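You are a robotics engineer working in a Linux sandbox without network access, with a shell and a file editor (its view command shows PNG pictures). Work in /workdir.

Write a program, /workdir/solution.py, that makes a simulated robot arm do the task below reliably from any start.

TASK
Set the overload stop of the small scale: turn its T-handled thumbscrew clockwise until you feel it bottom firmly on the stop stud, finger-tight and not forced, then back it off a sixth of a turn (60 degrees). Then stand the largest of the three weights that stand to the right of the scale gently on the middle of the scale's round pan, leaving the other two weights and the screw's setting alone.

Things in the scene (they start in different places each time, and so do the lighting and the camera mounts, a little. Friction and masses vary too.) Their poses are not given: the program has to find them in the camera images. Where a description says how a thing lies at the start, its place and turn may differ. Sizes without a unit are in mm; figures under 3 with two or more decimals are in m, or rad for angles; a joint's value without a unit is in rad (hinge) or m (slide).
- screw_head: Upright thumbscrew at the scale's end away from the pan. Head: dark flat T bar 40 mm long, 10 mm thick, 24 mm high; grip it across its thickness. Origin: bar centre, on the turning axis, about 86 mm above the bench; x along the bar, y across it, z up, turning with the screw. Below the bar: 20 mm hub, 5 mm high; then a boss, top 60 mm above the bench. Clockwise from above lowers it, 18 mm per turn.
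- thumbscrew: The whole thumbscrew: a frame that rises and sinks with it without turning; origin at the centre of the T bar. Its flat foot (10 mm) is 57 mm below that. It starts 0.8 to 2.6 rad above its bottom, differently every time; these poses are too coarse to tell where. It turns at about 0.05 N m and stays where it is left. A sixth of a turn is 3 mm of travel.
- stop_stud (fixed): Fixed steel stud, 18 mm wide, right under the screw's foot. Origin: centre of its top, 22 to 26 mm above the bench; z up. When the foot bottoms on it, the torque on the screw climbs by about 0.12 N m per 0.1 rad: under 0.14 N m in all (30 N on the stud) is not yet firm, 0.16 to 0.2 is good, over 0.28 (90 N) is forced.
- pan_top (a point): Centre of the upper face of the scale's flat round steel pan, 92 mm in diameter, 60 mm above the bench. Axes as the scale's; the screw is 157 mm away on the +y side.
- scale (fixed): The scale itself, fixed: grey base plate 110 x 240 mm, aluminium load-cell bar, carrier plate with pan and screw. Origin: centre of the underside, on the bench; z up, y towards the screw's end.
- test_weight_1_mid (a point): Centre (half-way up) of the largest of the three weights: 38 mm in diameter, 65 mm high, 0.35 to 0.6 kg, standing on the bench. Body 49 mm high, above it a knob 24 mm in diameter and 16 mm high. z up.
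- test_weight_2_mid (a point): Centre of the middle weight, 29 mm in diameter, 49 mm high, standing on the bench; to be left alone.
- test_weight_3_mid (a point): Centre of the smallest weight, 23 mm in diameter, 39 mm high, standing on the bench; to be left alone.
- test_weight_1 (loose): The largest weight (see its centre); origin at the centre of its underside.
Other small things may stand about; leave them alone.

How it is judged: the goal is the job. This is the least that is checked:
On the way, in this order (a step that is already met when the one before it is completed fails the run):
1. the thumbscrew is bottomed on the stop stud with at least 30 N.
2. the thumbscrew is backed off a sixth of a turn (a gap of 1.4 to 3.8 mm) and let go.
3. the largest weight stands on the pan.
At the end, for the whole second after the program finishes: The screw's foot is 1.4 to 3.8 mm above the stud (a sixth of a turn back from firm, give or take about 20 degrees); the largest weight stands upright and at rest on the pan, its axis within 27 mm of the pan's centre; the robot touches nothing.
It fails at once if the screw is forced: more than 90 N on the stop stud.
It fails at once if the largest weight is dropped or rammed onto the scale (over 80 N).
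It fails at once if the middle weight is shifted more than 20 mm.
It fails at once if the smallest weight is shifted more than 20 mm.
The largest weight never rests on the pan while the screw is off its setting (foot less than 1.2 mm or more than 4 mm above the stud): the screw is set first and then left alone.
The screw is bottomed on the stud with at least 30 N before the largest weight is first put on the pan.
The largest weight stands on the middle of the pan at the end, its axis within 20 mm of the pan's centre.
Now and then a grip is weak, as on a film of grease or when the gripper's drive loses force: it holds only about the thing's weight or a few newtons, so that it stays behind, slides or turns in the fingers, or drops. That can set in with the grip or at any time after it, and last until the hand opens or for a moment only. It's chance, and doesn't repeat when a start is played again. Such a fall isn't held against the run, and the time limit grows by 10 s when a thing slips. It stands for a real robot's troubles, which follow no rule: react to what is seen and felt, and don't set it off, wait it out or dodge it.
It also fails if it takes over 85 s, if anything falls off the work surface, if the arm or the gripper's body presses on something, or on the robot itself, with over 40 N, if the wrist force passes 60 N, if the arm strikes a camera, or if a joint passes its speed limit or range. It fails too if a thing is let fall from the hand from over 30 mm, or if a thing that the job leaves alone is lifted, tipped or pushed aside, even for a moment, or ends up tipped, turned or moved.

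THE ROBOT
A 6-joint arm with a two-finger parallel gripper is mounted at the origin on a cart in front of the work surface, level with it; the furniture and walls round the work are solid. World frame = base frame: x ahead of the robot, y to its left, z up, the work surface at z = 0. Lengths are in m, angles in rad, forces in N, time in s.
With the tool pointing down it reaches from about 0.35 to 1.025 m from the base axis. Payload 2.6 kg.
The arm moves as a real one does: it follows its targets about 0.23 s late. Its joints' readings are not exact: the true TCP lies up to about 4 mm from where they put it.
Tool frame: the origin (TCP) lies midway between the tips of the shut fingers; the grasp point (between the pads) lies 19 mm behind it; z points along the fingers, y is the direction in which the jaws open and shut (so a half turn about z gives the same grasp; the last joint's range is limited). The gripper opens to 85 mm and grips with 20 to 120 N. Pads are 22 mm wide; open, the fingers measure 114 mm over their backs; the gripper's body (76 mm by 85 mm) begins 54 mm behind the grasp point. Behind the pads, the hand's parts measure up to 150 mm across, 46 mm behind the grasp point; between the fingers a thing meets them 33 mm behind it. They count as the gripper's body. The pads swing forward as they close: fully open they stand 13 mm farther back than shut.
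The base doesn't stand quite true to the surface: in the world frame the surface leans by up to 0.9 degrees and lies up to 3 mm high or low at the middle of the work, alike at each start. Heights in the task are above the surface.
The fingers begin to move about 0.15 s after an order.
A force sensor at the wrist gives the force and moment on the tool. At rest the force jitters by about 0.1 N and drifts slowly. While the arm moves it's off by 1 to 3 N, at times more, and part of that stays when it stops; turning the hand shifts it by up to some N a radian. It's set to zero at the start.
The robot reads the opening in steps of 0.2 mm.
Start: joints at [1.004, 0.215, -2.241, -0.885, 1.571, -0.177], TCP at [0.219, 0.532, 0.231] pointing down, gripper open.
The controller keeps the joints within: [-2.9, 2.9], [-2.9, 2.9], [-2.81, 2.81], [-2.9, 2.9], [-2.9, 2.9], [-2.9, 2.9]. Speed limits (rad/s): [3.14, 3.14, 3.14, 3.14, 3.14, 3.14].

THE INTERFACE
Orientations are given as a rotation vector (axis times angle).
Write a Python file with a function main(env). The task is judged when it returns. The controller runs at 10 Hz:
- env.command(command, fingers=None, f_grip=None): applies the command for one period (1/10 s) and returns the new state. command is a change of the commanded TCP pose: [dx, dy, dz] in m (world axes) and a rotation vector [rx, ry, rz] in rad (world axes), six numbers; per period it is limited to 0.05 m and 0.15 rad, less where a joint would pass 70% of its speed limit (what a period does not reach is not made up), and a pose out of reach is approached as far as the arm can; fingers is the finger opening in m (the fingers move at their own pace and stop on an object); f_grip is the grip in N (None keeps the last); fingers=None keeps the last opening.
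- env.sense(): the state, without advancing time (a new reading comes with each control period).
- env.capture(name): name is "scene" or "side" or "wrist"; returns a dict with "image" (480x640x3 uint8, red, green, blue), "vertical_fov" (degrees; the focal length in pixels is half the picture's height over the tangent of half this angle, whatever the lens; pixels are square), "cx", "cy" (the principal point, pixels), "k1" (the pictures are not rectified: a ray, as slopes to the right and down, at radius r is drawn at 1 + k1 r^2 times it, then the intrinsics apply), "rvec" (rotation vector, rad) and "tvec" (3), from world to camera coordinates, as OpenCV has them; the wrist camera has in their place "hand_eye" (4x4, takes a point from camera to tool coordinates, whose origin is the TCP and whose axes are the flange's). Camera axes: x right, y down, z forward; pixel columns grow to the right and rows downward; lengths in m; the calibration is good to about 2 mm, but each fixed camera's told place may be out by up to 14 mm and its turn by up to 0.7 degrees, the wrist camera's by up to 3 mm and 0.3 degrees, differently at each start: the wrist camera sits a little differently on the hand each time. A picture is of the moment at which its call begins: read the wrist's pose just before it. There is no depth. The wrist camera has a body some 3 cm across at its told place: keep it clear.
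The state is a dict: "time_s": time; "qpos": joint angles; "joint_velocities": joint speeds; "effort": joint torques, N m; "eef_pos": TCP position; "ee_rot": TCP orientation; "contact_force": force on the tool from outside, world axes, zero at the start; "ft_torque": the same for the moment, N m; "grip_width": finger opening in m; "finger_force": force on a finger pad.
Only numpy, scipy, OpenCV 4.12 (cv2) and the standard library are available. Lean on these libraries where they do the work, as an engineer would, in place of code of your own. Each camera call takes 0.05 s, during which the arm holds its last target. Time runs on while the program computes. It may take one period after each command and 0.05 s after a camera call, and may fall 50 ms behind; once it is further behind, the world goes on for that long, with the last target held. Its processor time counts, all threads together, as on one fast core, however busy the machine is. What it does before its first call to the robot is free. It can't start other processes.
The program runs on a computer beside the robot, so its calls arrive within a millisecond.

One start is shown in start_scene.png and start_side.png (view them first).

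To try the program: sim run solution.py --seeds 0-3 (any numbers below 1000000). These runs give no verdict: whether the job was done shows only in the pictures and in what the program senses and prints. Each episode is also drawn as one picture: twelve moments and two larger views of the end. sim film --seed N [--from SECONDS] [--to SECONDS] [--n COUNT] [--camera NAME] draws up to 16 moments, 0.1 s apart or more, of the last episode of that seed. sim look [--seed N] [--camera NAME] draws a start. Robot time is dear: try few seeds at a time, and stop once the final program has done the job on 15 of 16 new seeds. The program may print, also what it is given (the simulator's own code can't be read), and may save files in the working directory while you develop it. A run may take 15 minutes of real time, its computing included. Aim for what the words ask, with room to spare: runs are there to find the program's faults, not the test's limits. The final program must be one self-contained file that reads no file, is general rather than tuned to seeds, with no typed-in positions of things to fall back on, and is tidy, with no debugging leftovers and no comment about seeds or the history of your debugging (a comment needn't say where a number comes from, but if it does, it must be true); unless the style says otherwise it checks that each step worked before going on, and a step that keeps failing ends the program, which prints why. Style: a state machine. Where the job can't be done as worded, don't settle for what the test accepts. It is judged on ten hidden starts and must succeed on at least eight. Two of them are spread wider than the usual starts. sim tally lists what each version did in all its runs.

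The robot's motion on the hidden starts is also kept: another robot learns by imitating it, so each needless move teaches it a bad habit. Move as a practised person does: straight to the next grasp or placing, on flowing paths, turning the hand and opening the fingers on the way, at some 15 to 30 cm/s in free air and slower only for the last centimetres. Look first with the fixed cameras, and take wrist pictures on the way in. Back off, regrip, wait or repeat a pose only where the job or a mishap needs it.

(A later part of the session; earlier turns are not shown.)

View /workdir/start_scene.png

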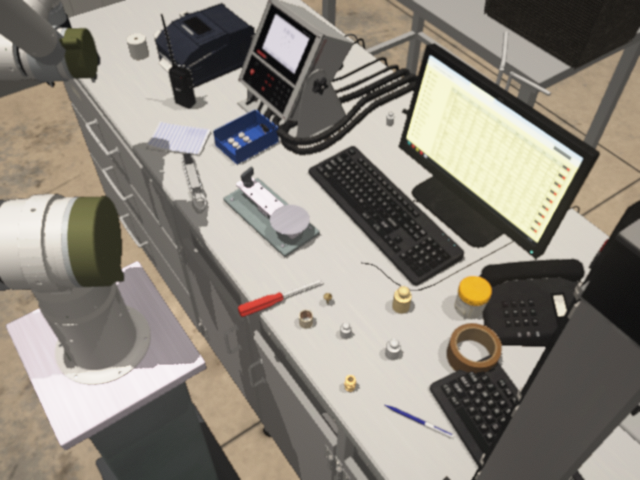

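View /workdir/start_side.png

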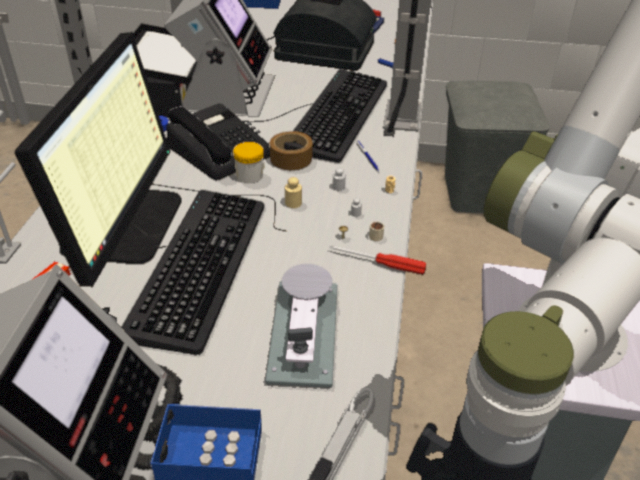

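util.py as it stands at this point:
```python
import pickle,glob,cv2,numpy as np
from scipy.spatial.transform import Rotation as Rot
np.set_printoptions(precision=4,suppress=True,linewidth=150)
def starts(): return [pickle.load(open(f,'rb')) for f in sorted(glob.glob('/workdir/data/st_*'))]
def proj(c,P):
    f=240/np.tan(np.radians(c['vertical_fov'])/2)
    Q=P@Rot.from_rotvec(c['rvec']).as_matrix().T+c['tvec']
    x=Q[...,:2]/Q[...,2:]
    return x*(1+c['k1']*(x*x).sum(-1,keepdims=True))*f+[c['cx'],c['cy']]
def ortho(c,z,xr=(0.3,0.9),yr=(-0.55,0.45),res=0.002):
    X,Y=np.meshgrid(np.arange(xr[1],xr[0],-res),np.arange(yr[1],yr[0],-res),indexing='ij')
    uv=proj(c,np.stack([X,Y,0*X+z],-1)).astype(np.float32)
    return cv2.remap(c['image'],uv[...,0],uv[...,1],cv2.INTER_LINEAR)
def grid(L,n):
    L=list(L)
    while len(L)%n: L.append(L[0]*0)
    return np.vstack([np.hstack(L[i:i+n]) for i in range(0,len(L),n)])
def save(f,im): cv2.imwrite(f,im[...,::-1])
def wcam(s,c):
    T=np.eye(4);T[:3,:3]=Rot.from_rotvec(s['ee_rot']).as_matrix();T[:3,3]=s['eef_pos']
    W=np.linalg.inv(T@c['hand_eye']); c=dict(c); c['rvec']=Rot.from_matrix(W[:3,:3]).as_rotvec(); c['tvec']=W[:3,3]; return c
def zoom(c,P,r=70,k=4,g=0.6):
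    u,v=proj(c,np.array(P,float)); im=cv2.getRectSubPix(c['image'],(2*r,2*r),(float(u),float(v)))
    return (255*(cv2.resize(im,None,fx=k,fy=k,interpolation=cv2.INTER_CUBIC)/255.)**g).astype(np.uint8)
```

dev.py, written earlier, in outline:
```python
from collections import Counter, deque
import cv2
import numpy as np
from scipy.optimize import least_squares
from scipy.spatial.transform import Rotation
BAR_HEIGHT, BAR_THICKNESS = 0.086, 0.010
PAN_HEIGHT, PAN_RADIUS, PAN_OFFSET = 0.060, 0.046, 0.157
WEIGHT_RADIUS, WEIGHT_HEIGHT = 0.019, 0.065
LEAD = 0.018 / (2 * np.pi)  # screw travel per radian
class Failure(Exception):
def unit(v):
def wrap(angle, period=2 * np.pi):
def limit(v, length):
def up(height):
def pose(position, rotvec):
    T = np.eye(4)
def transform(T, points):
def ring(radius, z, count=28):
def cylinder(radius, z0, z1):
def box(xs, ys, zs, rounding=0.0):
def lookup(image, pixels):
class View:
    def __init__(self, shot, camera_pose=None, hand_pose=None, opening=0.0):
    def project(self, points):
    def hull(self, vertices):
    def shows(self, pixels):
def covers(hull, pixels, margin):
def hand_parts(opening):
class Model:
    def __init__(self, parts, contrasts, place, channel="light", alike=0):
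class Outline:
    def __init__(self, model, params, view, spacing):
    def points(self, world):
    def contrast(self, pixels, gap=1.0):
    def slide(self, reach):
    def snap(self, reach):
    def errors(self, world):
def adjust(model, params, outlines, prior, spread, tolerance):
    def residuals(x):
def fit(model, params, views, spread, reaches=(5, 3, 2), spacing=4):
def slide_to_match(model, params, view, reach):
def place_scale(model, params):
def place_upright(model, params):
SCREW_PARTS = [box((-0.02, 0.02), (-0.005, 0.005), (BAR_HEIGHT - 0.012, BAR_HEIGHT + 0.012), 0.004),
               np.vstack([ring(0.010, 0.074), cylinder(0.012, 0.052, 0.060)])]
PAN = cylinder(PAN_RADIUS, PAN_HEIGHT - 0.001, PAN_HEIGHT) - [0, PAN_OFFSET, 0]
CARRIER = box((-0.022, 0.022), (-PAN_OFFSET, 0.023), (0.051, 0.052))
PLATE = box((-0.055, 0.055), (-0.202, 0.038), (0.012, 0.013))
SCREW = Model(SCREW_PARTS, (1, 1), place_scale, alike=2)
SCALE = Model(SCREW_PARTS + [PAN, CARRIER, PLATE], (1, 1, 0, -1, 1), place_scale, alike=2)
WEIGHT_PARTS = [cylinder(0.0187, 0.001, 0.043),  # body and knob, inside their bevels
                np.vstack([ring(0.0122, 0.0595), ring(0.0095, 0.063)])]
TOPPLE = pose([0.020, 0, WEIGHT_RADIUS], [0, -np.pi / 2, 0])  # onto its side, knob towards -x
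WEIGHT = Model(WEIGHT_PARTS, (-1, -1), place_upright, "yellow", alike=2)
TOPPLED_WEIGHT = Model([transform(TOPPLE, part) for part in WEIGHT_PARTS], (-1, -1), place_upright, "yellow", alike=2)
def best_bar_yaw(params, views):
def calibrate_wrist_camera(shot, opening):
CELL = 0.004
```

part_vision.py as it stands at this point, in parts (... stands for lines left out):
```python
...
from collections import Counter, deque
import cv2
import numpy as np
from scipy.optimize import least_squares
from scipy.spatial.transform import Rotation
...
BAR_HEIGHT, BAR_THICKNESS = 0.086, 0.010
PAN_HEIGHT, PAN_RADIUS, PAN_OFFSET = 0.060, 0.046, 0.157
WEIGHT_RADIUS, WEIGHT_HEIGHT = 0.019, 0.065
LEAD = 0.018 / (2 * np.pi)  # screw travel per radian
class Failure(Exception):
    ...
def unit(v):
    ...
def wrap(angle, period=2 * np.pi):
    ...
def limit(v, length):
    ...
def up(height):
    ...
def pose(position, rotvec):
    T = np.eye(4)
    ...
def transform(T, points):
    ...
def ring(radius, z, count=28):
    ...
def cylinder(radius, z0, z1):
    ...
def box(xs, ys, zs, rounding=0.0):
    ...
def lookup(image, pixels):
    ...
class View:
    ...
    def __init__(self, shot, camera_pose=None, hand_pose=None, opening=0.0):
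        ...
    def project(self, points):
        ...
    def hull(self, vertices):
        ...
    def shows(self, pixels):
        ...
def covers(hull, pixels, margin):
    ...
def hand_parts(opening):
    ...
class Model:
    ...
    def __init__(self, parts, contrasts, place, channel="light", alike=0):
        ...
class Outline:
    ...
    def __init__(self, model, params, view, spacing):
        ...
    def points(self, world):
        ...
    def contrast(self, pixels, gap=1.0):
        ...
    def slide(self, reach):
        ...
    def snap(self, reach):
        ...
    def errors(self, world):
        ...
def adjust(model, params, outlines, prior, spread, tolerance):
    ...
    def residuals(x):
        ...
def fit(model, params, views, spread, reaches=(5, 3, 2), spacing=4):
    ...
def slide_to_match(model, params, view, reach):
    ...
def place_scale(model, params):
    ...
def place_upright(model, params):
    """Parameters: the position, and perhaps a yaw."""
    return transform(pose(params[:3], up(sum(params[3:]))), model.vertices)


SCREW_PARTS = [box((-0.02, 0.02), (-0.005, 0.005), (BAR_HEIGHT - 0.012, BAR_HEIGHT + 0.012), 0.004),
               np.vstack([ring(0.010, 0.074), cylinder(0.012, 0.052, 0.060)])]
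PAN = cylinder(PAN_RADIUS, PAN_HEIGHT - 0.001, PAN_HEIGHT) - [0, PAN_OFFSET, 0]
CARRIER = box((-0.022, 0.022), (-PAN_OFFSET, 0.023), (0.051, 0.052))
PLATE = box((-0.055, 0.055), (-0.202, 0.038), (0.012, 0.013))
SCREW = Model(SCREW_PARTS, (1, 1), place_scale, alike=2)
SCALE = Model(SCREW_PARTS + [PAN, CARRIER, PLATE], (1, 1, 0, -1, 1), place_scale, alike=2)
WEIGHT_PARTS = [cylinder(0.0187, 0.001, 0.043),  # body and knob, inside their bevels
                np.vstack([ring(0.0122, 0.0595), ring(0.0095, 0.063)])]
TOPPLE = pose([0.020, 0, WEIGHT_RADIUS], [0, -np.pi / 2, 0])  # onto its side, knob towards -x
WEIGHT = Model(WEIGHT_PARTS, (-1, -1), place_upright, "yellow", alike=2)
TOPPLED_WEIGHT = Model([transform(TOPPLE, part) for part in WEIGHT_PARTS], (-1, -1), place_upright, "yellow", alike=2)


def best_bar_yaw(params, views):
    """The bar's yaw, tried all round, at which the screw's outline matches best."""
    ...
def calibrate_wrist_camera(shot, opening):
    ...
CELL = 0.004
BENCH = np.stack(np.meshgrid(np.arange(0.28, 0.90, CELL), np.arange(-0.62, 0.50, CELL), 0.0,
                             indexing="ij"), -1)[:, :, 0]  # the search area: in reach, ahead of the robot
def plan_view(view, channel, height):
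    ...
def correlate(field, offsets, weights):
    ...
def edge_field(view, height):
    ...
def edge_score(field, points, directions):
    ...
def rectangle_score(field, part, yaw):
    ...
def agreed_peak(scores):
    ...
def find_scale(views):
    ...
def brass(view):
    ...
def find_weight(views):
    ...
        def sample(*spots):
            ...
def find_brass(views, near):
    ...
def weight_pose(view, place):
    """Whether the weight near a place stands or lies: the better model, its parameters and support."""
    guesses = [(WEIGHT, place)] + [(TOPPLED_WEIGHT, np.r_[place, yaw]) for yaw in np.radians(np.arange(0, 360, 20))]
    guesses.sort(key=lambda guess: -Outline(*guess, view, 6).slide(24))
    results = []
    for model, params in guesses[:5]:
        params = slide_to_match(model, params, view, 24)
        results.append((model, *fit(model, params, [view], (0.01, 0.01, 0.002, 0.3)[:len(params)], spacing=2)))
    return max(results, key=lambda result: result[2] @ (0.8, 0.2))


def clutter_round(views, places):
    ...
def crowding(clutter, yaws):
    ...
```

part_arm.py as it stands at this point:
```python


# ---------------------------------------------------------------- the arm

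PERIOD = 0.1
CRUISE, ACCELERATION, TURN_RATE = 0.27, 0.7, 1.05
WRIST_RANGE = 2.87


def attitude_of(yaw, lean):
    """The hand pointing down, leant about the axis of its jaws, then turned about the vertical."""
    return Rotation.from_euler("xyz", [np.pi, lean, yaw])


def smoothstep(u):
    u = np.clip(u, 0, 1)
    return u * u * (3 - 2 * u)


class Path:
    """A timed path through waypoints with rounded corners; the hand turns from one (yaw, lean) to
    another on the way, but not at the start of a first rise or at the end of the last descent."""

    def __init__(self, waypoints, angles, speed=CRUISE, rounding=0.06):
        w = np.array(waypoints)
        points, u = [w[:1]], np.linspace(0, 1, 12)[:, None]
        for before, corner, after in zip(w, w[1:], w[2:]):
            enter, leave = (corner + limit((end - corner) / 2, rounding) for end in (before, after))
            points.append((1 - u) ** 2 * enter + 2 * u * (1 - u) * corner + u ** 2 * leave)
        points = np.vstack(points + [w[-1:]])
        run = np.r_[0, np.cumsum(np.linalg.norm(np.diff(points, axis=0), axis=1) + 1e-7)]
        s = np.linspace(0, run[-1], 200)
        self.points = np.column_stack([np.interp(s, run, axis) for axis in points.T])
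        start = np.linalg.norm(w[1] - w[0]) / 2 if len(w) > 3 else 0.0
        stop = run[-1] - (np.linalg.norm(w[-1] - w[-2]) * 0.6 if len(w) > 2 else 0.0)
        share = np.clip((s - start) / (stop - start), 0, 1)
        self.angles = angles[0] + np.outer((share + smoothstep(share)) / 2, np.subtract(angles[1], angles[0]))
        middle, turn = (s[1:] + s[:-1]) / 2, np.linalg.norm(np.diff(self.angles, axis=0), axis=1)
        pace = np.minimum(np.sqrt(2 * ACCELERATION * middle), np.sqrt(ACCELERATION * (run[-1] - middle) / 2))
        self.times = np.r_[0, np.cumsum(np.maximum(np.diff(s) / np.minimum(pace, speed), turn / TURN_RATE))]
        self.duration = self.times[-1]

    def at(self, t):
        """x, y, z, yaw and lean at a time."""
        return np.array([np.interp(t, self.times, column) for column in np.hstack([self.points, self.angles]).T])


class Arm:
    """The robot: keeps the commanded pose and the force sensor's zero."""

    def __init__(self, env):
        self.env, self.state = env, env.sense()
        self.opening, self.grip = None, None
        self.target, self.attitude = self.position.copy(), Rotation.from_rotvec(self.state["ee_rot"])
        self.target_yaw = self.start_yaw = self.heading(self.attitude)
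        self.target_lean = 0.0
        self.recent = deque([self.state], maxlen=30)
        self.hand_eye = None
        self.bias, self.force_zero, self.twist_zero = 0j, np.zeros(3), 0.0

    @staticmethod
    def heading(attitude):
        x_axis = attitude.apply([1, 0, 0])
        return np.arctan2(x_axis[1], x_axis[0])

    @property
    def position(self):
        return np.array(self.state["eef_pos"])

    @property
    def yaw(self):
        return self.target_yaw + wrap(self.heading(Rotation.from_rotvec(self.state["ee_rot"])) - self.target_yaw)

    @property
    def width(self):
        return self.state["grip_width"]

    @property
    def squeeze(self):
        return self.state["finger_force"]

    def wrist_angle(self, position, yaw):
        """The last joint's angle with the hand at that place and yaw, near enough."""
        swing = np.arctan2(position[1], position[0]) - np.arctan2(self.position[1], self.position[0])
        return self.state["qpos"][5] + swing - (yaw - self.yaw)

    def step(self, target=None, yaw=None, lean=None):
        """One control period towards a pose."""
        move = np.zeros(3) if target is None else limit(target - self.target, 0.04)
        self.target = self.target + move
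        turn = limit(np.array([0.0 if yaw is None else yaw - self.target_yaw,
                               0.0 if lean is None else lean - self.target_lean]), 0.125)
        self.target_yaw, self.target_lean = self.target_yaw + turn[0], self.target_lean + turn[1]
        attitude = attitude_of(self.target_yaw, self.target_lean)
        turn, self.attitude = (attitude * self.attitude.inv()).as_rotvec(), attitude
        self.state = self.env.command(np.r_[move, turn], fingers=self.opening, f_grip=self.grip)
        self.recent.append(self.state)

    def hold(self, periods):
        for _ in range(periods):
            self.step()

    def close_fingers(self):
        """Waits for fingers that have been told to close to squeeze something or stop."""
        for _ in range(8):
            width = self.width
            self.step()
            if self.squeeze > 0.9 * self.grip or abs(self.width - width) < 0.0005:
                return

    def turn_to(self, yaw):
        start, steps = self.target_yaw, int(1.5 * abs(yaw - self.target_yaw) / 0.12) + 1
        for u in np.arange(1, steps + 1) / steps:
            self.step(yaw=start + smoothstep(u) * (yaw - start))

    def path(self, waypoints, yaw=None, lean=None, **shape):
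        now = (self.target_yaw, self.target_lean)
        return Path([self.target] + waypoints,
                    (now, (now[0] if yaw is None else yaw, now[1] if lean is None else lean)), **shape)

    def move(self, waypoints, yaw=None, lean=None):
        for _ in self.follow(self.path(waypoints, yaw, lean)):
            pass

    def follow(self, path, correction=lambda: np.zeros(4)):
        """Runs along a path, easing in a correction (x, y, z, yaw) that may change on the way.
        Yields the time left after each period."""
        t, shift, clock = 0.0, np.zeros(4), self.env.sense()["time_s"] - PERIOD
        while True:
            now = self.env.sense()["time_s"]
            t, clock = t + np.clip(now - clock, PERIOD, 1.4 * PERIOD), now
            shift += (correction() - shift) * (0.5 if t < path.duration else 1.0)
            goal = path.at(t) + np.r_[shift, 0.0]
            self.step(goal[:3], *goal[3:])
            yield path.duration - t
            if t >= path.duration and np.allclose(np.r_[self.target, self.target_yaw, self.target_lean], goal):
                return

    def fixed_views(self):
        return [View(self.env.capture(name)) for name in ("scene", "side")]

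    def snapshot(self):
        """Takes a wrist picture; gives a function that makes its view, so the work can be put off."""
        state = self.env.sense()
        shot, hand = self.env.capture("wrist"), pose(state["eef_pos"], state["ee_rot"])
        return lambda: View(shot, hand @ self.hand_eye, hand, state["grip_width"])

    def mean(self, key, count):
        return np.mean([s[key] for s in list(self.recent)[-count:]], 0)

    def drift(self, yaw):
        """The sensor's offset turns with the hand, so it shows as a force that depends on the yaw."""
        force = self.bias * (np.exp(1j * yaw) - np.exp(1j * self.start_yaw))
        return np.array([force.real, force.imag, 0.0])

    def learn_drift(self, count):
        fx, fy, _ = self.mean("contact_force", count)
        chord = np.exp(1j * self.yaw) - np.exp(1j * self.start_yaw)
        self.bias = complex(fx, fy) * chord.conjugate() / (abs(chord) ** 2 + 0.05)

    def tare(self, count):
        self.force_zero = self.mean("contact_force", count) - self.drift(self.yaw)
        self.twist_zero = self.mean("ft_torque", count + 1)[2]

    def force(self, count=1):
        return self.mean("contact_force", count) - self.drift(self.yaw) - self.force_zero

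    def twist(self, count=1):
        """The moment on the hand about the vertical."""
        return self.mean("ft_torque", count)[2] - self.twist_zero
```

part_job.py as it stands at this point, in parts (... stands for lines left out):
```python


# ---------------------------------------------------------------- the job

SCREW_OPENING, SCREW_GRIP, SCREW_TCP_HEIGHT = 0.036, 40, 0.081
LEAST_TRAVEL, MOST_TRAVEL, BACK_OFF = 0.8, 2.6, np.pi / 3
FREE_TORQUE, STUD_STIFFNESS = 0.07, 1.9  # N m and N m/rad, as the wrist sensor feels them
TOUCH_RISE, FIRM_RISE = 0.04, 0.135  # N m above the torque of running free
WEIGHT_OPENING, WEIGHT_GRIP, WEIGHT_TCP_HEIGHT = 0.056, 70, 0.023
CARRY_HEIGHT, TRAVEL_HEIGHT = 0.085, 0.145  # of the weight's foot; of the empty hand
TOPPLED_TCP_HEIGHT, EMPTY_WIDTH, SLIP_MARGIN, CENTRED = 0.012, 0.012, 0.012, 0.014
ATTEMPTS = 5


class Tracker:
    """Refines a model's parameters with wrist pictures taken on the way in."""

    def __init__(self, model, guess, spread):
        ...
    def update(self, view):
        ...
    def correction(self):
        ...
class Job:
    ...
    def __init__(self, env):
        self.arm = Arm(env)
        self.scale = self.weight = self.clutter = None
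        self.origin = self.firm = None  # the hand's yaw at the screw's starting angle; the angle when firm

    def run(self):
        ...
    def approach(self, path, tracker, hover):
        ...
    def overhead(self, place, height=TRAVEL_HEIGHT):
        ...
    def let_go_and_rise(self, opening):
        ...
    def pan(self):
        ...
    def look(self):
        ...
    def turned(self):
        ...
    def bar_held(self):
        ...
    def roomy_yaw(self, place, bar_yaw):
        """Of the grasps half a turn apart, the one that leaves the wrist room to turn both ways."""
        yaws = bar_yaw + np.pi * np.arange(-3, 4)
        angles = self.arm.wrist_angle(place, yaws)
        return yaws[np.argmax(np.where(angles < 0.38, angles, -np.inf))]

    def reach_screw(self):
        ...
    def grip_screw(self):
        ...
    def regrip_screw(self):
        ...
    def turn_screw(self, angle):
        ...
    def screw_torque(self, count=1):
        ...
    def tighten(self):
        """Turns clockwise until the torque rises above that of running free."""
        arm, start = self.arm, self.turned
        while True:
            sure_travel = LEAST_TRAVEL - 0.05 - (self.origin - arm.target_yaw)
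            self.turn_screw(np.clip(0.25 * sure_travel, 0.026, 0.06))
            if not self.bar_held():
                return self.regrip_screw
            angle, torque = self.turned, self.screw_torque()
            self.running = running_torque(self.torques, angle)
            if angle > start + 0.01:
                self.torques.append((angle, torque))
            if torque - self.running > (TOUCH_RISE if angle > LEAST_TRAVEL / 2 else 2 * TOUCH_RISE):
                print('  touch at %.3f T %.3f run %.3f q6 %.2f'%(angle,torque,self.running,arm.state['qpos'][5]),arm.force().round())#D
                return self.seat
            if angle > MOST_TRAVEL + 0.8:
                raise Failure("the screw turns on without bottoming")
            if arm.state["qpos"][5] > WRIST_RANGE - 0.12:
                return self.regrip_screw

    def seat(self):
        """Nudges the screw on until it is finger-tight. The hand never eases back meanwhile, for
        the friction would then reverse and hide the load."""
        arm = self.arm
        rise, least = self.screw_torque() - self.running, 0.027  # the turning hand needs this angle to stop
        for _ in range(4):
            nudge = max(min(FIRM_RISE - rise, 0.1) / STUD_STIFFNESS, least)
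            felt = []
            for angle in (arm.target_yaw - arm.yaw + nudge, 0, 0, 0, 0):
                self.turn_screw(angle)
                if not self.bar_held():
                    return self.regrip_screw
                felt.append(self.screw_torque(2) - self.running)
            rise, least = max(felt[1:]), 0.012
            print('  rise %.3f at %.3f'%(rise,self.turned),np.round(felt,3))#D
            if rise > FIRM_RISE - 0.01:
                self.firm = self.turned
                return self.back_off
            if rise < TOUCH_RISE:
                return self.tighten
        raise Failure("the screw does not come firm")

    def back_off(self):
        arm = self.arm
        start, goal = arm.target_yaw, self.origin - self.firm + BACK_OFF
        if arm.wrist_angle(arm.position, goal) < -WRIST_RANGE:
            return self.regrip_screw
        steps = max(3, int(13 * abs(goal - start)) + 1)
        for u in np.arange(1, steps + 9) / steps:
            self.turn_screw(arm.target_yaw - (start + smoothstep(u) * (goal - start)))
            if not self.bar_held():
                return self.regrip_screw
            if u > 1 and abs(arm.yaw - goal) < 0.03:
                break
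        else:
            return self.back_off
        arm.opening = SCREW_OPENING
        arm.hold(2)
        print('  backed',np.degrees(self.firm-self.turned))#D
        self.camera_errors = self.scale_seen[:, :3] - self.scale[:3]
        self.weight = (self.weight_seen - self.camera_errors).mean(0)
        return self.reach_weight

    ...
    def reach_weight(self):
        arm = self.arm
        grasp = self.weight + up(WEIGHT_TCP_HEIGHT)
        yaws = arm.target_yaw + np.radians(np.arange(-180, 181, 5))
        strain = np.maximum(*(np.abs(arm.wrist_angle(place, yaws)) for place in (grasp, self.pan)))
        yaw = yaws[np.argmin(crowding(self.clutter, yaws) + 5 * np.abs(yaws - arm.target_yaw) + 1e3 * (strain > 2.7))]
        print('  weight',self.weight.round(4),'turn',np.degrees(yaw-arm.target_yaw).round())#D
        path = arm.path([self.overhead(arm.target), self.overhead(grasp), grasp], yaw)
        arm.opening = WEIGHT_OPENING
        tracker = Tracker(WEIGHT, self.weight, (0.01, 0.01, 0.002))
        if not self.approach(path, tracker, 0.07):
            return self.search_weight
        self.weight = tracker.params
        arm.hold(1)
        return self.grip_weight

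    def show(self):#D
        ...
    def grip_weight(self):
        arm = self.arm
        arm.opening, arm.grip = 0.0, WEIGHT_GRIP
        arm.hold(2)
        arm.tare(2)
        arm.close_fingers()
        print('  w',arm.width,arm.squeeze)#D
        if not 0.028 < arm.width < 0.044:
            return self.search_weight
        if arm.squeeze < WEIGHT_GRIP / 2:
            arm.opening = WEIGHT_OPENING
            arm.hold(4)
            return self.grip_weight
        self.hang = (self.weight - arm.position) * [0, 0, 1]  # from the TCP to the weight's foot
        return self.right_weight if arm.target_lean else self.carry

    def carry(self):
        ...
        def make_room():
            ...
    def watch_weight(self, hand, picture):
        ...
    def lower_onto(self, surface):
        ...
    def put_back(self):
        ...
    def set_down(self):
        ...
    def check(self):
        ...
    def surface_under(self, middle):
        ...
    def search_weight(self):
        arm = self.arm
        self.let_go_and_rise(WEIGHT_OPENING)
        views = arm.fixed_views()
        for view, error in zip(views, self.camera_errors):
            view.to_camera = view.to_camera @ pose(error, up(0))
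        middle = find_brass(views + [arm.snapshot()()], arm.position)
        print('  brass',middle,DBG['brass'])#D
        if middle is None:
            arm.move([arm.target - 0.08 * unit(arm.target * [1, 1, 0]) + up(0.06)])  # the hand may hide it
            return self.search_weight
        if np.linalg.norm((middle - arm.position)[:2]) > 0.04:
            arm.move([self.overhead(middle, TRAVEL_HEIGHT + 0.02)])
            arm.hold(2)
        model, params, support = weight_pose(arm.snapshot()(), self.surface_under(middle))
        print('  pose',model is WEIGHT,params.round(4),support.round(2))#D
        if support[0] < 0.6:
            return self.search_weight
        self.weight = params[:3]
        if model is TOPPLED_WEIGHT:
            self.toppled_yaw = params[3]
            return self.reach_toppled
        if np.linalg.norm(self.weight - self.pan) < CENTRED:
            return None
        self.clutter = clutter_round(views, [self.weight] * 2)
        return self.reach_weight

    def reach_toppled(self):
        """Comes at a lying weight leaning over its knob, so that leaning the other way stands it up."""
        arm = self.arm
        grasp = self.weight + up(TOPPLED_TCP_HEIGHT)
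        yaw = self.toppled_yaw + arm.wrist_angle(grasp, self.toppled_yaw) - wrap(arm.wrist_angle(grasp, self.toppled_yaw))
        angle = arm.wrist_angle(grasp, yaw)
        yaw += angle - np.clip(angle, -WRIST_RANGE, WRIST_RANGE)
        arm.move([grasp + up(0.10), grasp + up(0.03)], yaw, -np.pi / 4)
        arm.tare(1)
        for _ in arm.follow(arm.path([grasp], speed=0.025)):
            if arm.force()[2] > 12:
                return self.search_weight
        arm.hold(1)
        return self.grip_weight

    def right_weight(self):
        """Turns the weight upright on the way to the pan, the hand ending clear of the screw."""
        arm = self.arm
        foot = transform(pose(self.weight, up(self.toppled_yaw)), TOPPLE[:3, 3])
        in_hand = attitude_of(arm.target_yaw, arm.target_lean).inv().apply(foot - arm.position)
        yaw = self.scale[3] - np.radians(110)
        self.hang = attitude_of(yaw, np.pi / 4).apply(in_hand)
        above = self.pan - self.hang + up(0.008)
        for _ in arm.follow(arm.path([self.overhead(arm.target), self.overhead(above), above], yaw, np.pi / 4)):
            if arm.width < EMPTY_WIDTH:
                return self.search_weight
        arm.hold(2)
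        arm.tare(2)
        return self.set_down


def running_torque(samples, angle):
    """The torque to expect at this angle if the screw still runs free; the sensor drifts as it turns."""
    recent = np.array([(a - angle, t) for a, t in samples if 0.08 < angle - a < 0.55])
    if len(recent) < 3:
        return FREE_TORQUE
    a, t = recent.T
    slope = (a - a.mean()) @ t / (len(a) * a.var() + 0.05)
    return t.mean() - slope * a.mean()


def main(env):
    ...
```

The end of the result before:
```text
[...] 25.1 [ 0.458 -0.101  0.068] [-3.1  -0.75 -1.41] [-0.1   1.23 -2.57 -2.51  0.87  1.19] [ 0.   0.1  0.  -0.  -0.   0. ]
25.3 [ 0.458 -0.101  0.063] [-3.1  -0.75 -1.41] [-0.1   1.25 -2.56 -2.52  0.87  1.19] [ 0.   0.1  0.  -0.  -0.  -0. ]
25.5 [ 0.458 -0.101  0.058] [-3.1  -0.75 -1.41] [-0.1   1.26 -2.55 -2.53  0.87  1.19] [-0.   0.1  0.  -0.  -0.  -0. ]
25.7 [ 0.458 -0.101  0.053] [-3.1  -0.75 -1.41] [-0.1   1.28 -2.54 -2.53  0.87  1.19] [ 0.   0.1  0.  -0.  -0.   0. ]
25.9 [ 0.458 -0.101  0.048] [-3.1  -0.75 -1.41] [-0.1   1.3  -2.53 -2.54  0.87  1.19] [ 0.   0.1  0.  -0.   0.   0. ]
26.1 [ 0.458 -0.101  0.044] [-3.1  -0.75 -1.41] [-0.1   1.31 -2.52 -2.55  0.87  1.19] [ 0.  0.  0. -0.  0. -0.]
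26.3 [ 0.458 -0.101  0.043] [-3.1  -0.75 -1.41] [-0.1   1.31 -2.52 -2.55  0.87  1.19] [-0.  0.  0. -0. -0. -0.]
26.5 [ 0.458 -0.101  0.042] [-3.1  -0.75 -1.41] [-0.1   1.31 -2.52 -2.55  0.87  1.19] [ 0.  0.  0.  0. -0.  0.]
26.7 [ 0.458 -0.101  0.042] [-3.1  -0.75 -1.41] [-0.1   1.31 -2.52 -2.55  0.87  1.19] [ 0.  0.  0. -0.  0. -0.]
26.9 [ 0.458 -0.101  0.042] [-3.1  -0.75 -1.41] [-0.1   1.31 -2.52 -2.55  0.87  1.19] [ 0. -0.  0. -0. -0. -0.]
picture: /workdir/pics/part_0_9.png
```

```bash
cd /workdir; cat > kin.py <<'E'
from util import *; from scipy.optimize import least_squares
D=[]
for f in sorted(glob.glob('data/run_*.pkl'))[-4:]:
    D+=[x[3] for x in pickle.load(open(f,'rb'))[0]][::3]
q=np.array([s['qpos'] for s in D]);P=np.array([s['eef_pos'] for s in D]);R=Rot.from_rotvec([s['ee_rot'] for s in D]).as_matrix()
r=np.c_[np.cos(q[:,0]),np.sin(q[:,0]),0*q[:,0]];t=np.c_[-r[:,1],r[:,0],r[:,2]];z=np.array([0,0,1.])+0*r
L=lambda a:np.sin(a)[:,None]*r+np.cos(a)[:,None]*z
phi=q[:,1]-q[:,2]+q[:,3]
A=np.stack([z,t,L(q[:,1]),L(q[:,1]-q[:,2]),L(phi),R[:,:,2]],-1).reshape(-1,6)
x=np.linalg.lstsq(A,P.ravel(),rcond=None)[0];print(x,np.abs(A@x-P.ravel()).max())
Z=R[:,:,2]
print(np.abs((Z*L(phi)).sum(1)).max(), np.c_[(Z*t).sum(1),np.cos(q[:,4])][::60].T)
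e=L(phi);g=np.cross(Z,e)
print(np.c_[np.arctan2((R[:,:,0]*g).sum(1),(R[:,:,0]*e).sum(1)),q[:,5]][::60].T)
h,d,l1,l2,l3,l4=x
def ik(p,yaw,lean):
    Rm=Rot.from_euler('xyz',[np.pi,lean,yaw]).as_matrix();a=Rm[:,2];w=p-l4*a
    rr=np.sqrt(w[0]**2+w[1]**2-d*d);q1=np.arctan2(w[1],w[0])-np.arctan2(d,rr)
    r=np.array([np.cos(q1),np.sin(q1),0]);ph=np.arctan2(-a[2],a@r)
    u,v=rr-l3*np.sin(ph),w[2]-h-l3*np.cos(ph)
    b=np.arccos((u*u+v*v-l1*l1-l2*l2)/(2*l1*l2));q2=np.arctan2(u,v)-np.arctan2(l2*np.sin(b),l1+l2*np.cos(b))
    return q2,-b,ph-q2-b,v+h
for p in ([.38,-.1,.012],[.45,-.1,.012],[.45,-.25,.012],[.55,-.1,.012],[.45,0,.08],[.45,0,.145]):
  for ln in (45,25):
    print(p,ln,' '.join('%d:%s'%(a,'ok' if abs((k:=ik(np.array(p),np.radians(a),np.radians(ln)))[1])<2.79 and abs(k[2])<2.85 else '--') +'(%.2f)'%k[3] for a in range(-180,180,30)))
E
python3 kin.py 2>&1 | grep -v Warn
```

```text
[0.3252 0.1015 0.4439 0.374  0.2344 0.2381] 1.3322676295501878e-15
8.829742492721948e-16 [[ 0.     -0.0042 -0.0024  0.1226  0.0017  0.0299 -0.6423 -0.0013  0.1837  0.1246]
 [-0.      0.0042  0.0024 -0.1226 -0.0017 -0.0299  0.6423  0.0013 -0.1837 -0.1246]]
[[-0.1775  0.8989  0.4124 -0.1495 -2.5425 -1.4849  1.1625 -0.1571 -0.3325 -0.3163]
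 [-0.1775  0.8989  0.4124 -0.1495 -2.5425 -1.4849  1.1625 -0.1571 -0.3325 -0.3163]]
[0.38, -0.1, 0.012] 45 -180:--(0.06) -150:--(0.17) -120:ok(0.27) -90:ok(0.32) -60:ok(0.34) -30:ok(0.35) 0:ok(0.34) 30:ok(0.32) 60:ok(0.27) 90:ok(0.16) 120:--(0.05) 150:--(0.01)
[0.38, -0.1, 0.012] 25 -180:--(0.15) -150:--(0.20) -120:--(0.26) -90:ok(0.30) -60:ok(0.32) -30:ok(0.33) 0:ok(0.32) 30:ok(0.30) 60:ok(0.26) 90:ok(0.20) 120:--(0.15) 150:--(0.13)
[0.45, -0.1, 0.012] 45 -180:--(0.04) -150:--(0.13) -120:ok(0.25) -90:ok(0.31) -60:ok(0.34) -30:ok(0.35) 0:ok(0.34) 30:ok(0.32) 60:ok(0.27) 90:ok(0.16) 120:--(0.06) 150:--(0.02)
[0.45, -0.1, 0.012] 25 -180:--(0.14) -150:ok(0.19) -120:ok(0.24) -90:ok(0.29) -60:ok(0.32) -30:ok(0.33) 0:ok(0.32) 30:ok(0.30) 60:ok(0.26) 90:ok(0.20) 120:ok(0.15) 150:--(0.13)
[0.45, -0.25, 0.012] 45 -180:--(0.07) -150:ok(0.18) -120:ok(0.28) -90:ok(0.33) -60:ok(0.34) -30:ok(0.35) 0:ok(0.33) 30:ok(0.30) 60:ok(0.21) 90:ok(0.09) 120:--(0.03) 150:--(0.02)
[0.45, -0.25, 0.012] 25 -180:ok(0.16) -150:ok(0.21) -120:ok(0.27) -90:ok(0.30) -60:ok(0.32) -30:ok(0.33) 0:ok(0.31) 30:ok(0.28) 60:ok(0.23) 90:ok(0.17) 120:ok(0.14) 150:ok(0.13)
[0.55, -0.1, 0.012] 45 -180:--(0.03) -150:ok(0.10) -120:ok(0.22) -90:ok(0.30) -60:ok(0.33) -30:ok(0.35) 0:ok(0.34) 30:ok(0.32) 60:ok(0.27) 90:ok(0.17) 120:ok(0.06) 150:--(0.02)
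[0.55, -0.1, 0.012] 25 -180:ok(0.14) -150:ok(0.17) -120:ok(0.23) -90:ok(0.28) -60:ok(0.31) -30:ok(0.33) 0:ok(0.32) 30:ok(0.30) 60:ok(0.26) 90:ok(0.21) 120:ok(0.16) 150:ok(0.13)
[0.45, 0, 0.08] 45 -180:--(0.09) -150:--(0.15) -120:--(0.28) -90:ok(0.36) -60:ok(0.40) -30:ok(0.41) 0:ok(0.41) 30:ok(0.40) 60:ok(0.36) 90:ok(0.28) 120:ok(0.16) 150:--(0.09)
[0.45, 0, 0.08] 25 -180:--(0.20) -150:--(0.23) -120:ok(0.29) -90:ok(0.34) -60:ok(0.38) -30:ok(0.39) 0:ok(0.39) 30:ok(0.38) 60:ok(0.35) 90:ok(0.30) 120:ok(0.24) 150:--(0.20)
[0.45, 0, 0.145] 45 -180:--(0.15) -150:--(0.22) -120:--(0.34) -90:ok(0.42) -60:ok(0.46) -30:ok(0.48) 0:ok(0.48) 30:ok(0.47) 60:ok(0.43) 90:ok(0.35) 120:ok(0.23) 150:--(0.16)
[0.45, 0, 0.145] 25 -180:--(0.27) -150:--(0.30) -120:ok(0.35) -90:ok(0.41) -60:ok(0.44) -30:ok(0.46) 0:ok(0.46) 30:ok(0.44) 60:ok(0.41) 90:ok(0.36) 120:ok(0.30) 150:--(0.27)
```

```bash
cd /workdir; python3 - <<'E'
def rep(a,b):
    global s
    assert a in s,a
    s=s.replace(a,b)
def between(a,b,new):
    global s
    i=s.index(a);j=s.index(b,i);s=s[:i]+new+s[j:]
s=open('part_vision.py').read()
rep("TOPPLE = pose([0.020, 0, WEIGHT_RADIUS], [0, -np.pi / 2, 0])  # onto its side, knob towards -x","TOPPLE = pose([-0.024, 0, WEIGHT_RADIUS], [0, np.pi / 2, 0])  # on its side, knob towards +x")
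rep("(0.01, 0.01, 0.002, 0.3)[:len(params)]","(0.01, 0.01, 0.0003, 0.3)[:len(params)]")
open('part_vision.py','w').write(s)
s=open('part_arm.py').read()
rep("WRIST_RANGE = 2.87\n",'''WRIST_RANGE = 2.87
JOINT_RANGES, JOINT_STEP = np.array([2.87, 2.87, 2.79, 2.87, 2.87, 2.89]), 0.2
# Link lengths, fitted to the arm's joint and TCP readings.
SHOULDER_HEIGHT, SIDE_OFFSET, UPPER_ARM, FOREARM, WRIST_LINK, HAND_LENGTH = 0.3252, 0.1015, 0.4439, 0.374, 0.2344, 0.2381
''')
rep("def smoothstep",'''def joints_for(position, yaw, lean=0.0):
    """Inverse kinematics with the elbow up. The last joint counts whole turns of the yaw."""
    x_axis, _, z_axis = attitude_of(yaw, lean).as_matrix().T
    x, y, z = position - HAND_LENGTH * z_axis
    reach = np.sqrt(x * x + y * y - SIDE_OFFSET ** 2)
    base = np.arctan2(y, x) - np.arctan2(SIDE_OFFSET, reach)
    outward = np.array([np.cos(base), np.sin(base), 0.0])
    pitch = np.arctan2(-z_axis[2], z_axis @ outward)
    link = np.sin(pitch) * outward + up(np.cos(pitch))
    u, v = reach - WRIST_LINK * np.sin(pitch), z - SHOULDER_HEIGHT - WRIST_LINK * np.cos(pitch)
    bend = np.arccos(np.clip((u * u + v * v - UPPER_ARM ** 2 - FOREARM ** 2) / (2 * UPPER_ARM * FOREARM), -1, 1))
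    shoulder = np.arctan2(u, v) - np.arctan2(FOREARM * np.sin(bend), UPPER_ARM + FOREARM * np.cos(bend))
    tilt = np.arccos(z_axis @ np.cross(outward, up(1)))
    roll = np.arctan2(x_axis @ np.cross(z_axis, link), x_axis @ link)
    return np.array([base, shoulder, -bend, pitch - shoulder - bend, tilt, base - yaw + wrap(roll - base + yaw)])


def wrist_angle(position, yaw, lean=0.0):
    return joints_for(position, yaw, lean)[5]


def cramped(position, yaw, lean):
    """Whether a pose is so near the base that the arm cannot fold far enough."""
    return (np.abs(joints_for(position, yaw, lean)) > JOINT_RANGES)[:5].any()


def smoothstep''')
between("    def wrist_angle(self","        turn, self.attitude",'''    def step(self, target=None, yaw=None, lean=None):
        """One control period towards a pose, no farther than the controller will go in full."""
        now = np.r_[self.target, self.target_yaw, self.target_lean]
        goal = np.r_[self.target if target is None else target,
                     now[3] if yaw is None else yaw, now[4] if lean is None else lean]
        for _ in range(40):
            if not cramped(goal[:3], *goal[3:]):
                break
            goal[:2] += 0.003 * unit(goal[:2])
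        change = np.r_[limit(goal[:3] - now[:3], 0.04), limit(goal[3:] - now[3:], 0.125)]
        swing = np.abs(joints_for((now + change)[:3], *(now + change)[3:]) - joints_for(now[:3], *now[3:])).max()
        change *= min(1.0, JOINT_STEP / (swing + 1e-9))
        self.target, (self.target_yaw, self.target_lean) = (now + change)[:3], (now + change)[3:]
        attitude = attitude_of(self.target_yaw, self.target_lean)
''')
rep("np.r_[move, turn]","np.r_[change[:3], turn]")
rep("""self.target_lean], goal):
                return
""","""self.target_lean], goal, atol=1e-3):
                return
            if t > path.duration + 2:
                raise Failure("a pose is out of the arm's reach")
""")
open('part_arm.py','w').write(s)
s=open('part_job.py').read()
rep("angles = self.arm.wrist_angle(place, yaws)","angles = np.array([wrist_angle(place, yaw) for yaw in yaws])")
rep("arm.wrist_angle(arm.position, goal)","wrist_angle(arm.target, goal)")
rep("strain = np.maximum(*(np.abs(arm.wrist_angle(place, yaws)) for place in (grasp, self.pan)))","strain = np.max([np.abs(wrist_angle(place, 0.0) - yaws) for place in (grasp, self.pan)], 0)")
rep("0.026, 0.06","0.023, 0.06");rep("self.running, 0.027","self.running, 0.022");rep("0.04, 0.135","0.04, 0.13")
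rep("CENTRED = 0.012,","CENTRED = 0.008,")
rep('''        model, params, support = weight_pose(arm.snapshot()(), self.surface_under(middle))
''','''        model, params, support = weight_pose(arm.snapshot()(), self.surface_under(middle))
        for _ in range(12 if model is TOPPLED_WEIGHT else 0):  # it may still be rolling
            arm.hold(2)
            before = params
            model, params, support = weight_pose(arm.snapshot()(), before[:3])
            if np.linalg.norm((params[:3] - before[:3])) < 0.001:
                break
''')
between("    def reach_toppled","def running_torque",'''    def reach_toppled(self):
        """Comes at a lying weight leaning a little over its knob, which saves leaning later."""
        arm = self.arm
        grasp, angle = self.weight + up(TOPPLED_TCP_HEIGHT), wrist_angle(self.weight, self.toppled_yaw)
        yaw = self.toppled_yaw + angle - np.clip(wrap(angle), -2.8, 2.8)
        lean = next((lean for lean in np.radians([20, 10]) if not cramped(grasp + up(0.03), yaw, lean)), 0.0)
        arm.move([self.overhead(grasp)], yaw)
        arm.move([grasp + up(0.03)], lean=lean)
        arm.hold(1)
        arm.tare(1)
        for _ in arm.follow(arm.path([grasp], speed=0.025)):
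            if arm.force()[2] > 12:
                return self.search_weight
        arm.hold(1)
        return self.grip_weight

    def right_weight(self):
        """Takes the lying weight over the pan and leans the hand, away from the screw, to stand it up."""
        arm = self.arm
        foot = transform(pose(self.weight, up(self.toppled_yaw)), TOPPLE[:3, 3])
        in_hand = attitude_of(arm.target_yaw, arm.target_lean).inv().apply(foot - arm.position)
        yaw, lean = np.radians(110), max(arm.target_lean - np.pi / 2, np.radians(-75))
        self.hang = attitude_of(yaw, lean).apply(in_hand)
        above = self.pan - self.hang + up(0.012)
        for waypoints, new_lean in (([self.overhead(arm.target, 0.09)], 0.0),
                                    ([self.overhead(above, 0.125)], 0.0),
                                    ([self.overhead(above, 0.12), above], lean)):
            for _ in arm.follow(arm.path(waypoints, yaw if waypoints[0][2] > 0.11 else None, new_lean)):
                if arm.width < EMPTY_WIDTH:
                    return self.search_weight
        arm.hold(2)
        arm.tare(2)
        return self.set_down


''')
rep("return self.right_weight if arm.target_lean else self.carry","return self.carry if self.toppled_yaw is None else self.right_weight")
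rep("""        if model is TOPPLED_WEIGHT:
            self.toppled_yaw = params[3]
""","""        self.toppled_yaw = params[3] if model is TOPPLED_WEIGHT else None
        if model is TOPPLED_WEIGHT:
""")
rep("self.scale = self.weight = self.clutter = None","self.scale = self.weight = self.clutter = self.toppled_yaw = None")
open('part_job.py','w').write(s)
E
cat part_vision.py part_arm.py part_job.py dev_tail.py > dev.py; python3 -c "
from dev import *
import glob
log,_=pickle.load(open(sorted(glob.glob('data/run_*.pkl'))[-1],'rb'))
e=[]
for c,a,b,s in log:
    r,l,y=Rotation.from_rotvec(s['ee_rot']).as_euler('xyz'); e.append(np.abs(wrap(joints_for(s['eef_pos'],y,l)-s['qpos'])).max())
print(np.median(e),max(e))
for p in ([.42,-.03,.085],[.5,0,.085],[.58,.1,.12]): print(joints_for(np.array(p),np.radians(110),np.radians(-72)).round(2))
"
cat dev.py fault.py > devf.py;  sim run devf.py --seeds 9-11 | grep -v "fit \["
```

```text
0.011288234153388643 0.02945158414010063
[-0.64  0.61 -1.95  0.21  2.12 -2.94]
[-0.52  0.69 -1.78  0.27  2.23 -2.89]
[-0.32  0.7  -1.65  0.31  2.41 -2.77]
seed 9: ran (39.0 s, 0.25 s of it while the program computed)
  peaks (forces smoothed over 0.04 s; joint_speed as a share of its limit): {'wrist_N': 18.9, 'joint_speed': 0.63}
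  printed:
    look 0.0
    reach_screw 0.0
    grip_screw 3.55
      bias (0.61-3.05j) shift [ 0.2 -0.5 -0.1] [0.9 1.1 1.7] 0.008892 44.417672753334045
    tighten 4.05
      touch at 1.463 T 0.218 run 0.156 q6 1.24 [-11. -12.   6.]
    seat 8.95
      rise 0.150 at 1.500 [0.081 0.123 0.144 0.147 0.15 ]
    back_off 9.45
      backed 59.45564212579567
    reach_weight 11.25
      weight [ 0.4902 -0.2329  0.0024] turn 0.0
    grip_weight 14.4
      w 0.034371 69.80212453287095
    carry 14.8
    search_weight 16.7
      brass [ 0.456 -0.072  0.024] 0.9491607809737145
      pose False [ 0.4519 -0.0721  0.0029  3.0795] [0.86 0.58]
    reach_toppled 19.6
    grip_weight 25.35
      w 0.034542 69.62715609872248
    right_weight 25.75
    set_down 33.75
      contact at -3.6 [-0.3 -1.1  5.6] -0.1
    check 34.95
      final [0.7 5.6 1.3] [1. 0.]
    /workdir/data/run_1799218556755655956.pkl
seed 10: ran (38.72 s, 0.27 s of it while the program computed)
  peaks (forces smoothed over 0.04 s; joint_speed as a share of its limit): {'wrist_N': 15.25, 'joint_speed': 0.63}
  printed:
    look 0.0
    reach_screw 0.0
    grip_screw 3.67
      bias (-0.07+2.24j) shift [-0.2 -2.1 -0.2] [1.  1.3 1.9] 0.008892 44.760348200798035
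    tighten 4.17
      touch at 1.531 T -0.003 run -0.051 q6 1.74 [-10.  -5.   3.]
    seat 9.37
      rise 0.148 at 1.572 [0.073 0.107 0.13  0.148 0.147]
    back_off 9.87
      backed 59.44356469125982
    reach_weight 11.67
      weight [ 0.5249 -0.2943  0.0025] turn 0.0
    grip_weight 14.92
      w 0.033516000000000004 70.24565016617998
    carry 15.32
    search_weight 17.32
      brass [ 0.452 -0.104  0.024] 0.9227201807770294
      pose False [ 0.4564 -0.1055  0.004   2.9019] [0.88 0.57]
    reach_toppled 20.02
    grip_weight 25.27
      w 0.035739 65.46980197308585
    right_weight 25.67
    set_down 33.67
      contact at -0.9 [-0.6 -0.5  4.3] 0.1
    check 34.67
      final [0.1 5.7 0.7] [1. 0.]
    /workdir/data/run_1799218540685705090.pkl
seed 11: ran (26.53 s, 0.23 s of it while the program computed)
  peaks (forces smoothed over 0.04 s; joint_speed as a share of its limit): {'wrist_N': 29.65, 'joint_speed': 0.49}
  printed:
    look 0.0
    reach_screw 0.0
    grip_screw 3.63
      bias (-2.35-0.42j) shift [-1.  -1.8 -0.5] [1.1 1.  1.9] 0.008892 44.080764055252075
    tighten 4.13
      touch at 2.061 T 0.190 run 0.100 q6 -0.45 [-5. -2.  4.]
    seat 11.63
      rise 0.155 at 2.086 [0.117 0.153 0.154 0.15  0.155]
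    back_off 12.13
      backed 59.556502493038224
    reach_weight 13.93
      weight [ 0.4021 -0.3071  0.0004] turn -30.0
    grip_weight 17.38
      w 0.034713 70.05579047603533
    carry 17.78
    search_weight 19.68
      brass [ 0.384 -0.084  0.024] 0.9625501093453872
      pose False [ 0.3847 -0.0824  0.0048  1.7912] [0.9  0.54]
    reach_toppled 22.38
    Stopped: a pose is out of the arm's reach.
    /workdir/data/run_1799218539898313677.pkl
seed 9 drawn, picture: /workdir/pics/film_50_9.png
seed 10 drawn, picture: /workdir/pics/film_50_10.png
seed 11 drawn, picture: /workdir/pics/film_50_11.png
3 run
```

```bash
cd /workdir; sim film --seed 9 --from 23 --to 38 --n 16 --camera side; python3 -c "
from util import *
for f in ('1799218556755655956','1799218540685705090'):
  log,pics=pickle.load(open('data/run_%s.pkl'%f,'rb'))
  print(np.abs([x[3]['qpos'] for x in log]).max(0))
"
```

View /workdir/pics/part_1_9.png

```text
picture: /workdir/pics/part_1_9.png
[1.0035 1.4234 2.7304 2.8081 2.298  2.8182]
[1.0034 1.3799 2.703  2.7517 2.2115 2.8724]
```

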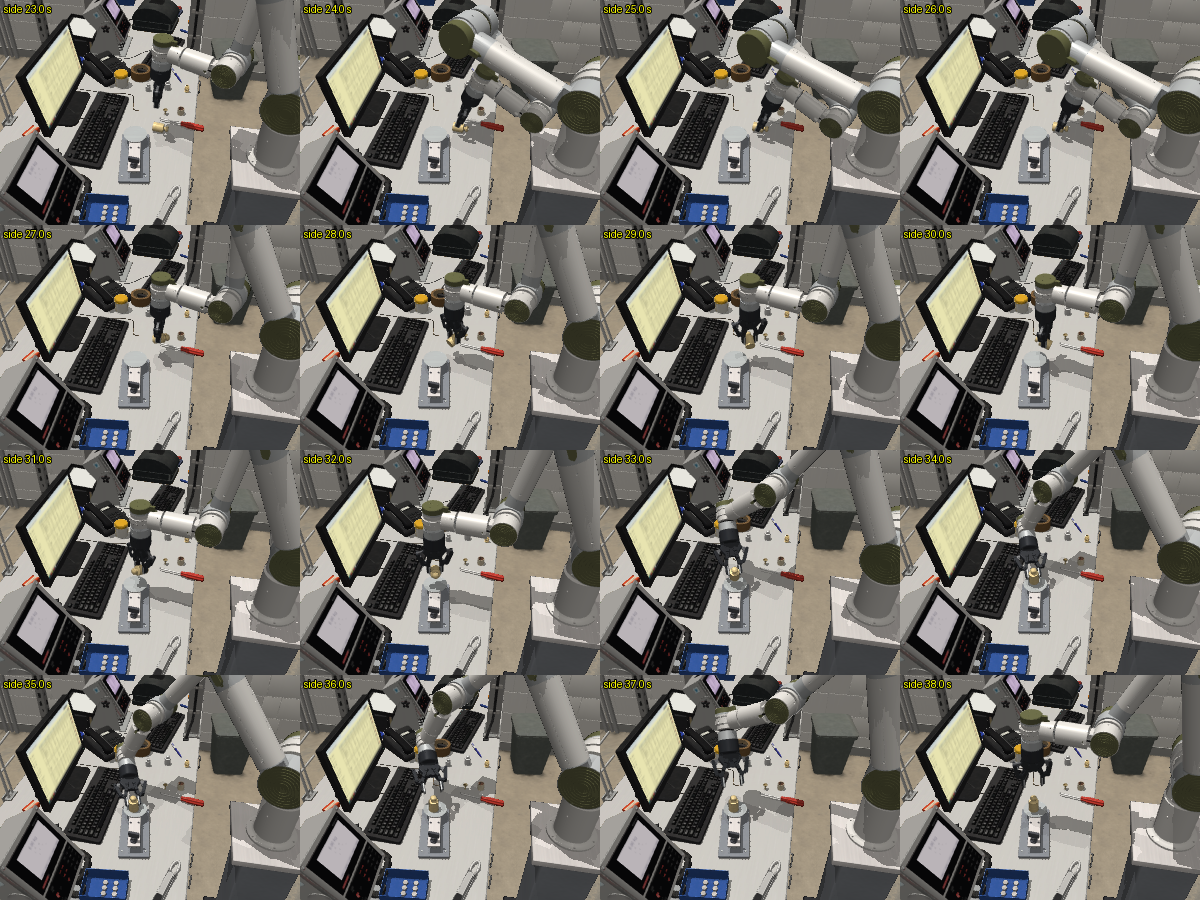

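```bash
cd /workdir; python3 -c "
from dev import *
for p in ([.40,-.03,.085],[.5,0,.085],[.58,.1,.12]):
  for y in (120,110,100,90,80,70): print(p,y,joints_for(np.array(p),np.radians(y),np.radians(-75)).round(2),joints_for(np.array(p),np.radians(y),np.radians(-50)).round(2))
"
```

```text
[0.4, -0.03, 0.085] 120 [-0.6   0.66 -1.87  0.33  2.   -3.02] [-0.56  0.4  -2.23 -0.25  1.94 -2.81]
[0.4, -0.03, 0.085] 110 [-0.66  0.62 -1.96  0.26  2.11 -2.98] [-0.61  0.38 -2.31 -0.34  2.02 -2.72]
[0.4, -0.03, 0.085] 100 [-0.73  0.58 -2.06  0.17  2.21 -2.94] [-0.67  0.36 -2.41 -0.47  2.11 -2.62]
[0.4, -0.03, 0.085] 90 [-0.79  0.54 -2.17  0.07  2.32 -2.89] [-0.71  0.35 -2.51 -0.63  2.19 -2.5 ]
[0.4, -0.03, 0.085] 80 [-0.85  0.5  -2.3  -0.06  2.42 -2.83] [-0.76  0.38 -2.62 -0.85  2.26 -2.37]
[0.4, -0.03, 0.085] 70 [-0.91  0.47 -2.44 -0.24  2.53 -2.75] [-0.8   0.48 -2.75 -1.18  2.33 -2.22]
[0.5, 0, 0.085] 120 [-0.47  0.78 -1.61  0.45  2.13 -2.97] [-0.43  0.53 -2.01 -0.2   2.03 -2.71]
[0.5, 0, 0.085] 110 [-0.52  0.73 -1.73  0.35  2.24 -2.93] [-0.47  0.5  -2.11 -0.32  2.12 -2.6 ]
[0.5, 0, 0.085] 100 [-0.57  0.67 -1.86  0.23  2.36 -2.87] [-0.51  0.48 -2.22 -0.49  2.21 -2.47]
[0.5, 0, 0.085] 90 [-0.62  0.62 -2.01  0.08  2.48 -2.79] [-0.54  0.49 -2.34 -0.71  2.29 -2.32]
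[0.5, 0, 0.085] 80 [-0.66  0.58 -2.17 -0.14  2.6  -2.68] [-0.57  0.54 -2.47 -1.    2.36 -2.15]
[0.5, 0, 0.085] 70 [-0.69  0.58 -2.37 -0.48  2.71 -2.51] [-0.59  0.67 -2.58 -1.4   2.41 -1.94]
[0.58, 0.1, 0.12] 120 [-0.29  0.8  -1.43  0.55  2.3  -2.9 ] [-0.24  0.56 -1.85 -0.15  2.16 -2.55]
[0.58, 0.1, 0.12] 110 [-0.33  0.73 -1.6   0.41  2.42 -2.83] [-0.27  0.53 -1.98 -0.34  2.25 -2.41]
[0.58, 0.1, 0.12] 100 [-0.36  0.66 -1.77  0.22  2.55 -2.73] [-0.29  0.52 -2.11 -0.57  2.32 -2.24]
[0.58, 0.1, 0.12] 90 [-0.39  0.6  -1.98 -0.05  2.67 -2.58] [-0.32  0.54 -2.25 -0.87  2.39 -2.04]
[0.58, 0.1, 0.12] 80 [-0.41  0.6  -2.22 -0.52  2.79 -2.33] [-0.33  0.62 -2.37 -1.24  2.43 -1.81]
[0.58, 0.1, 0.12] 70 [-0.43  0.86 -2.44 -1.44  2.87 -1.86] [-0.33  0.78 -2.45 -1.68  2.44 -1.55]
```

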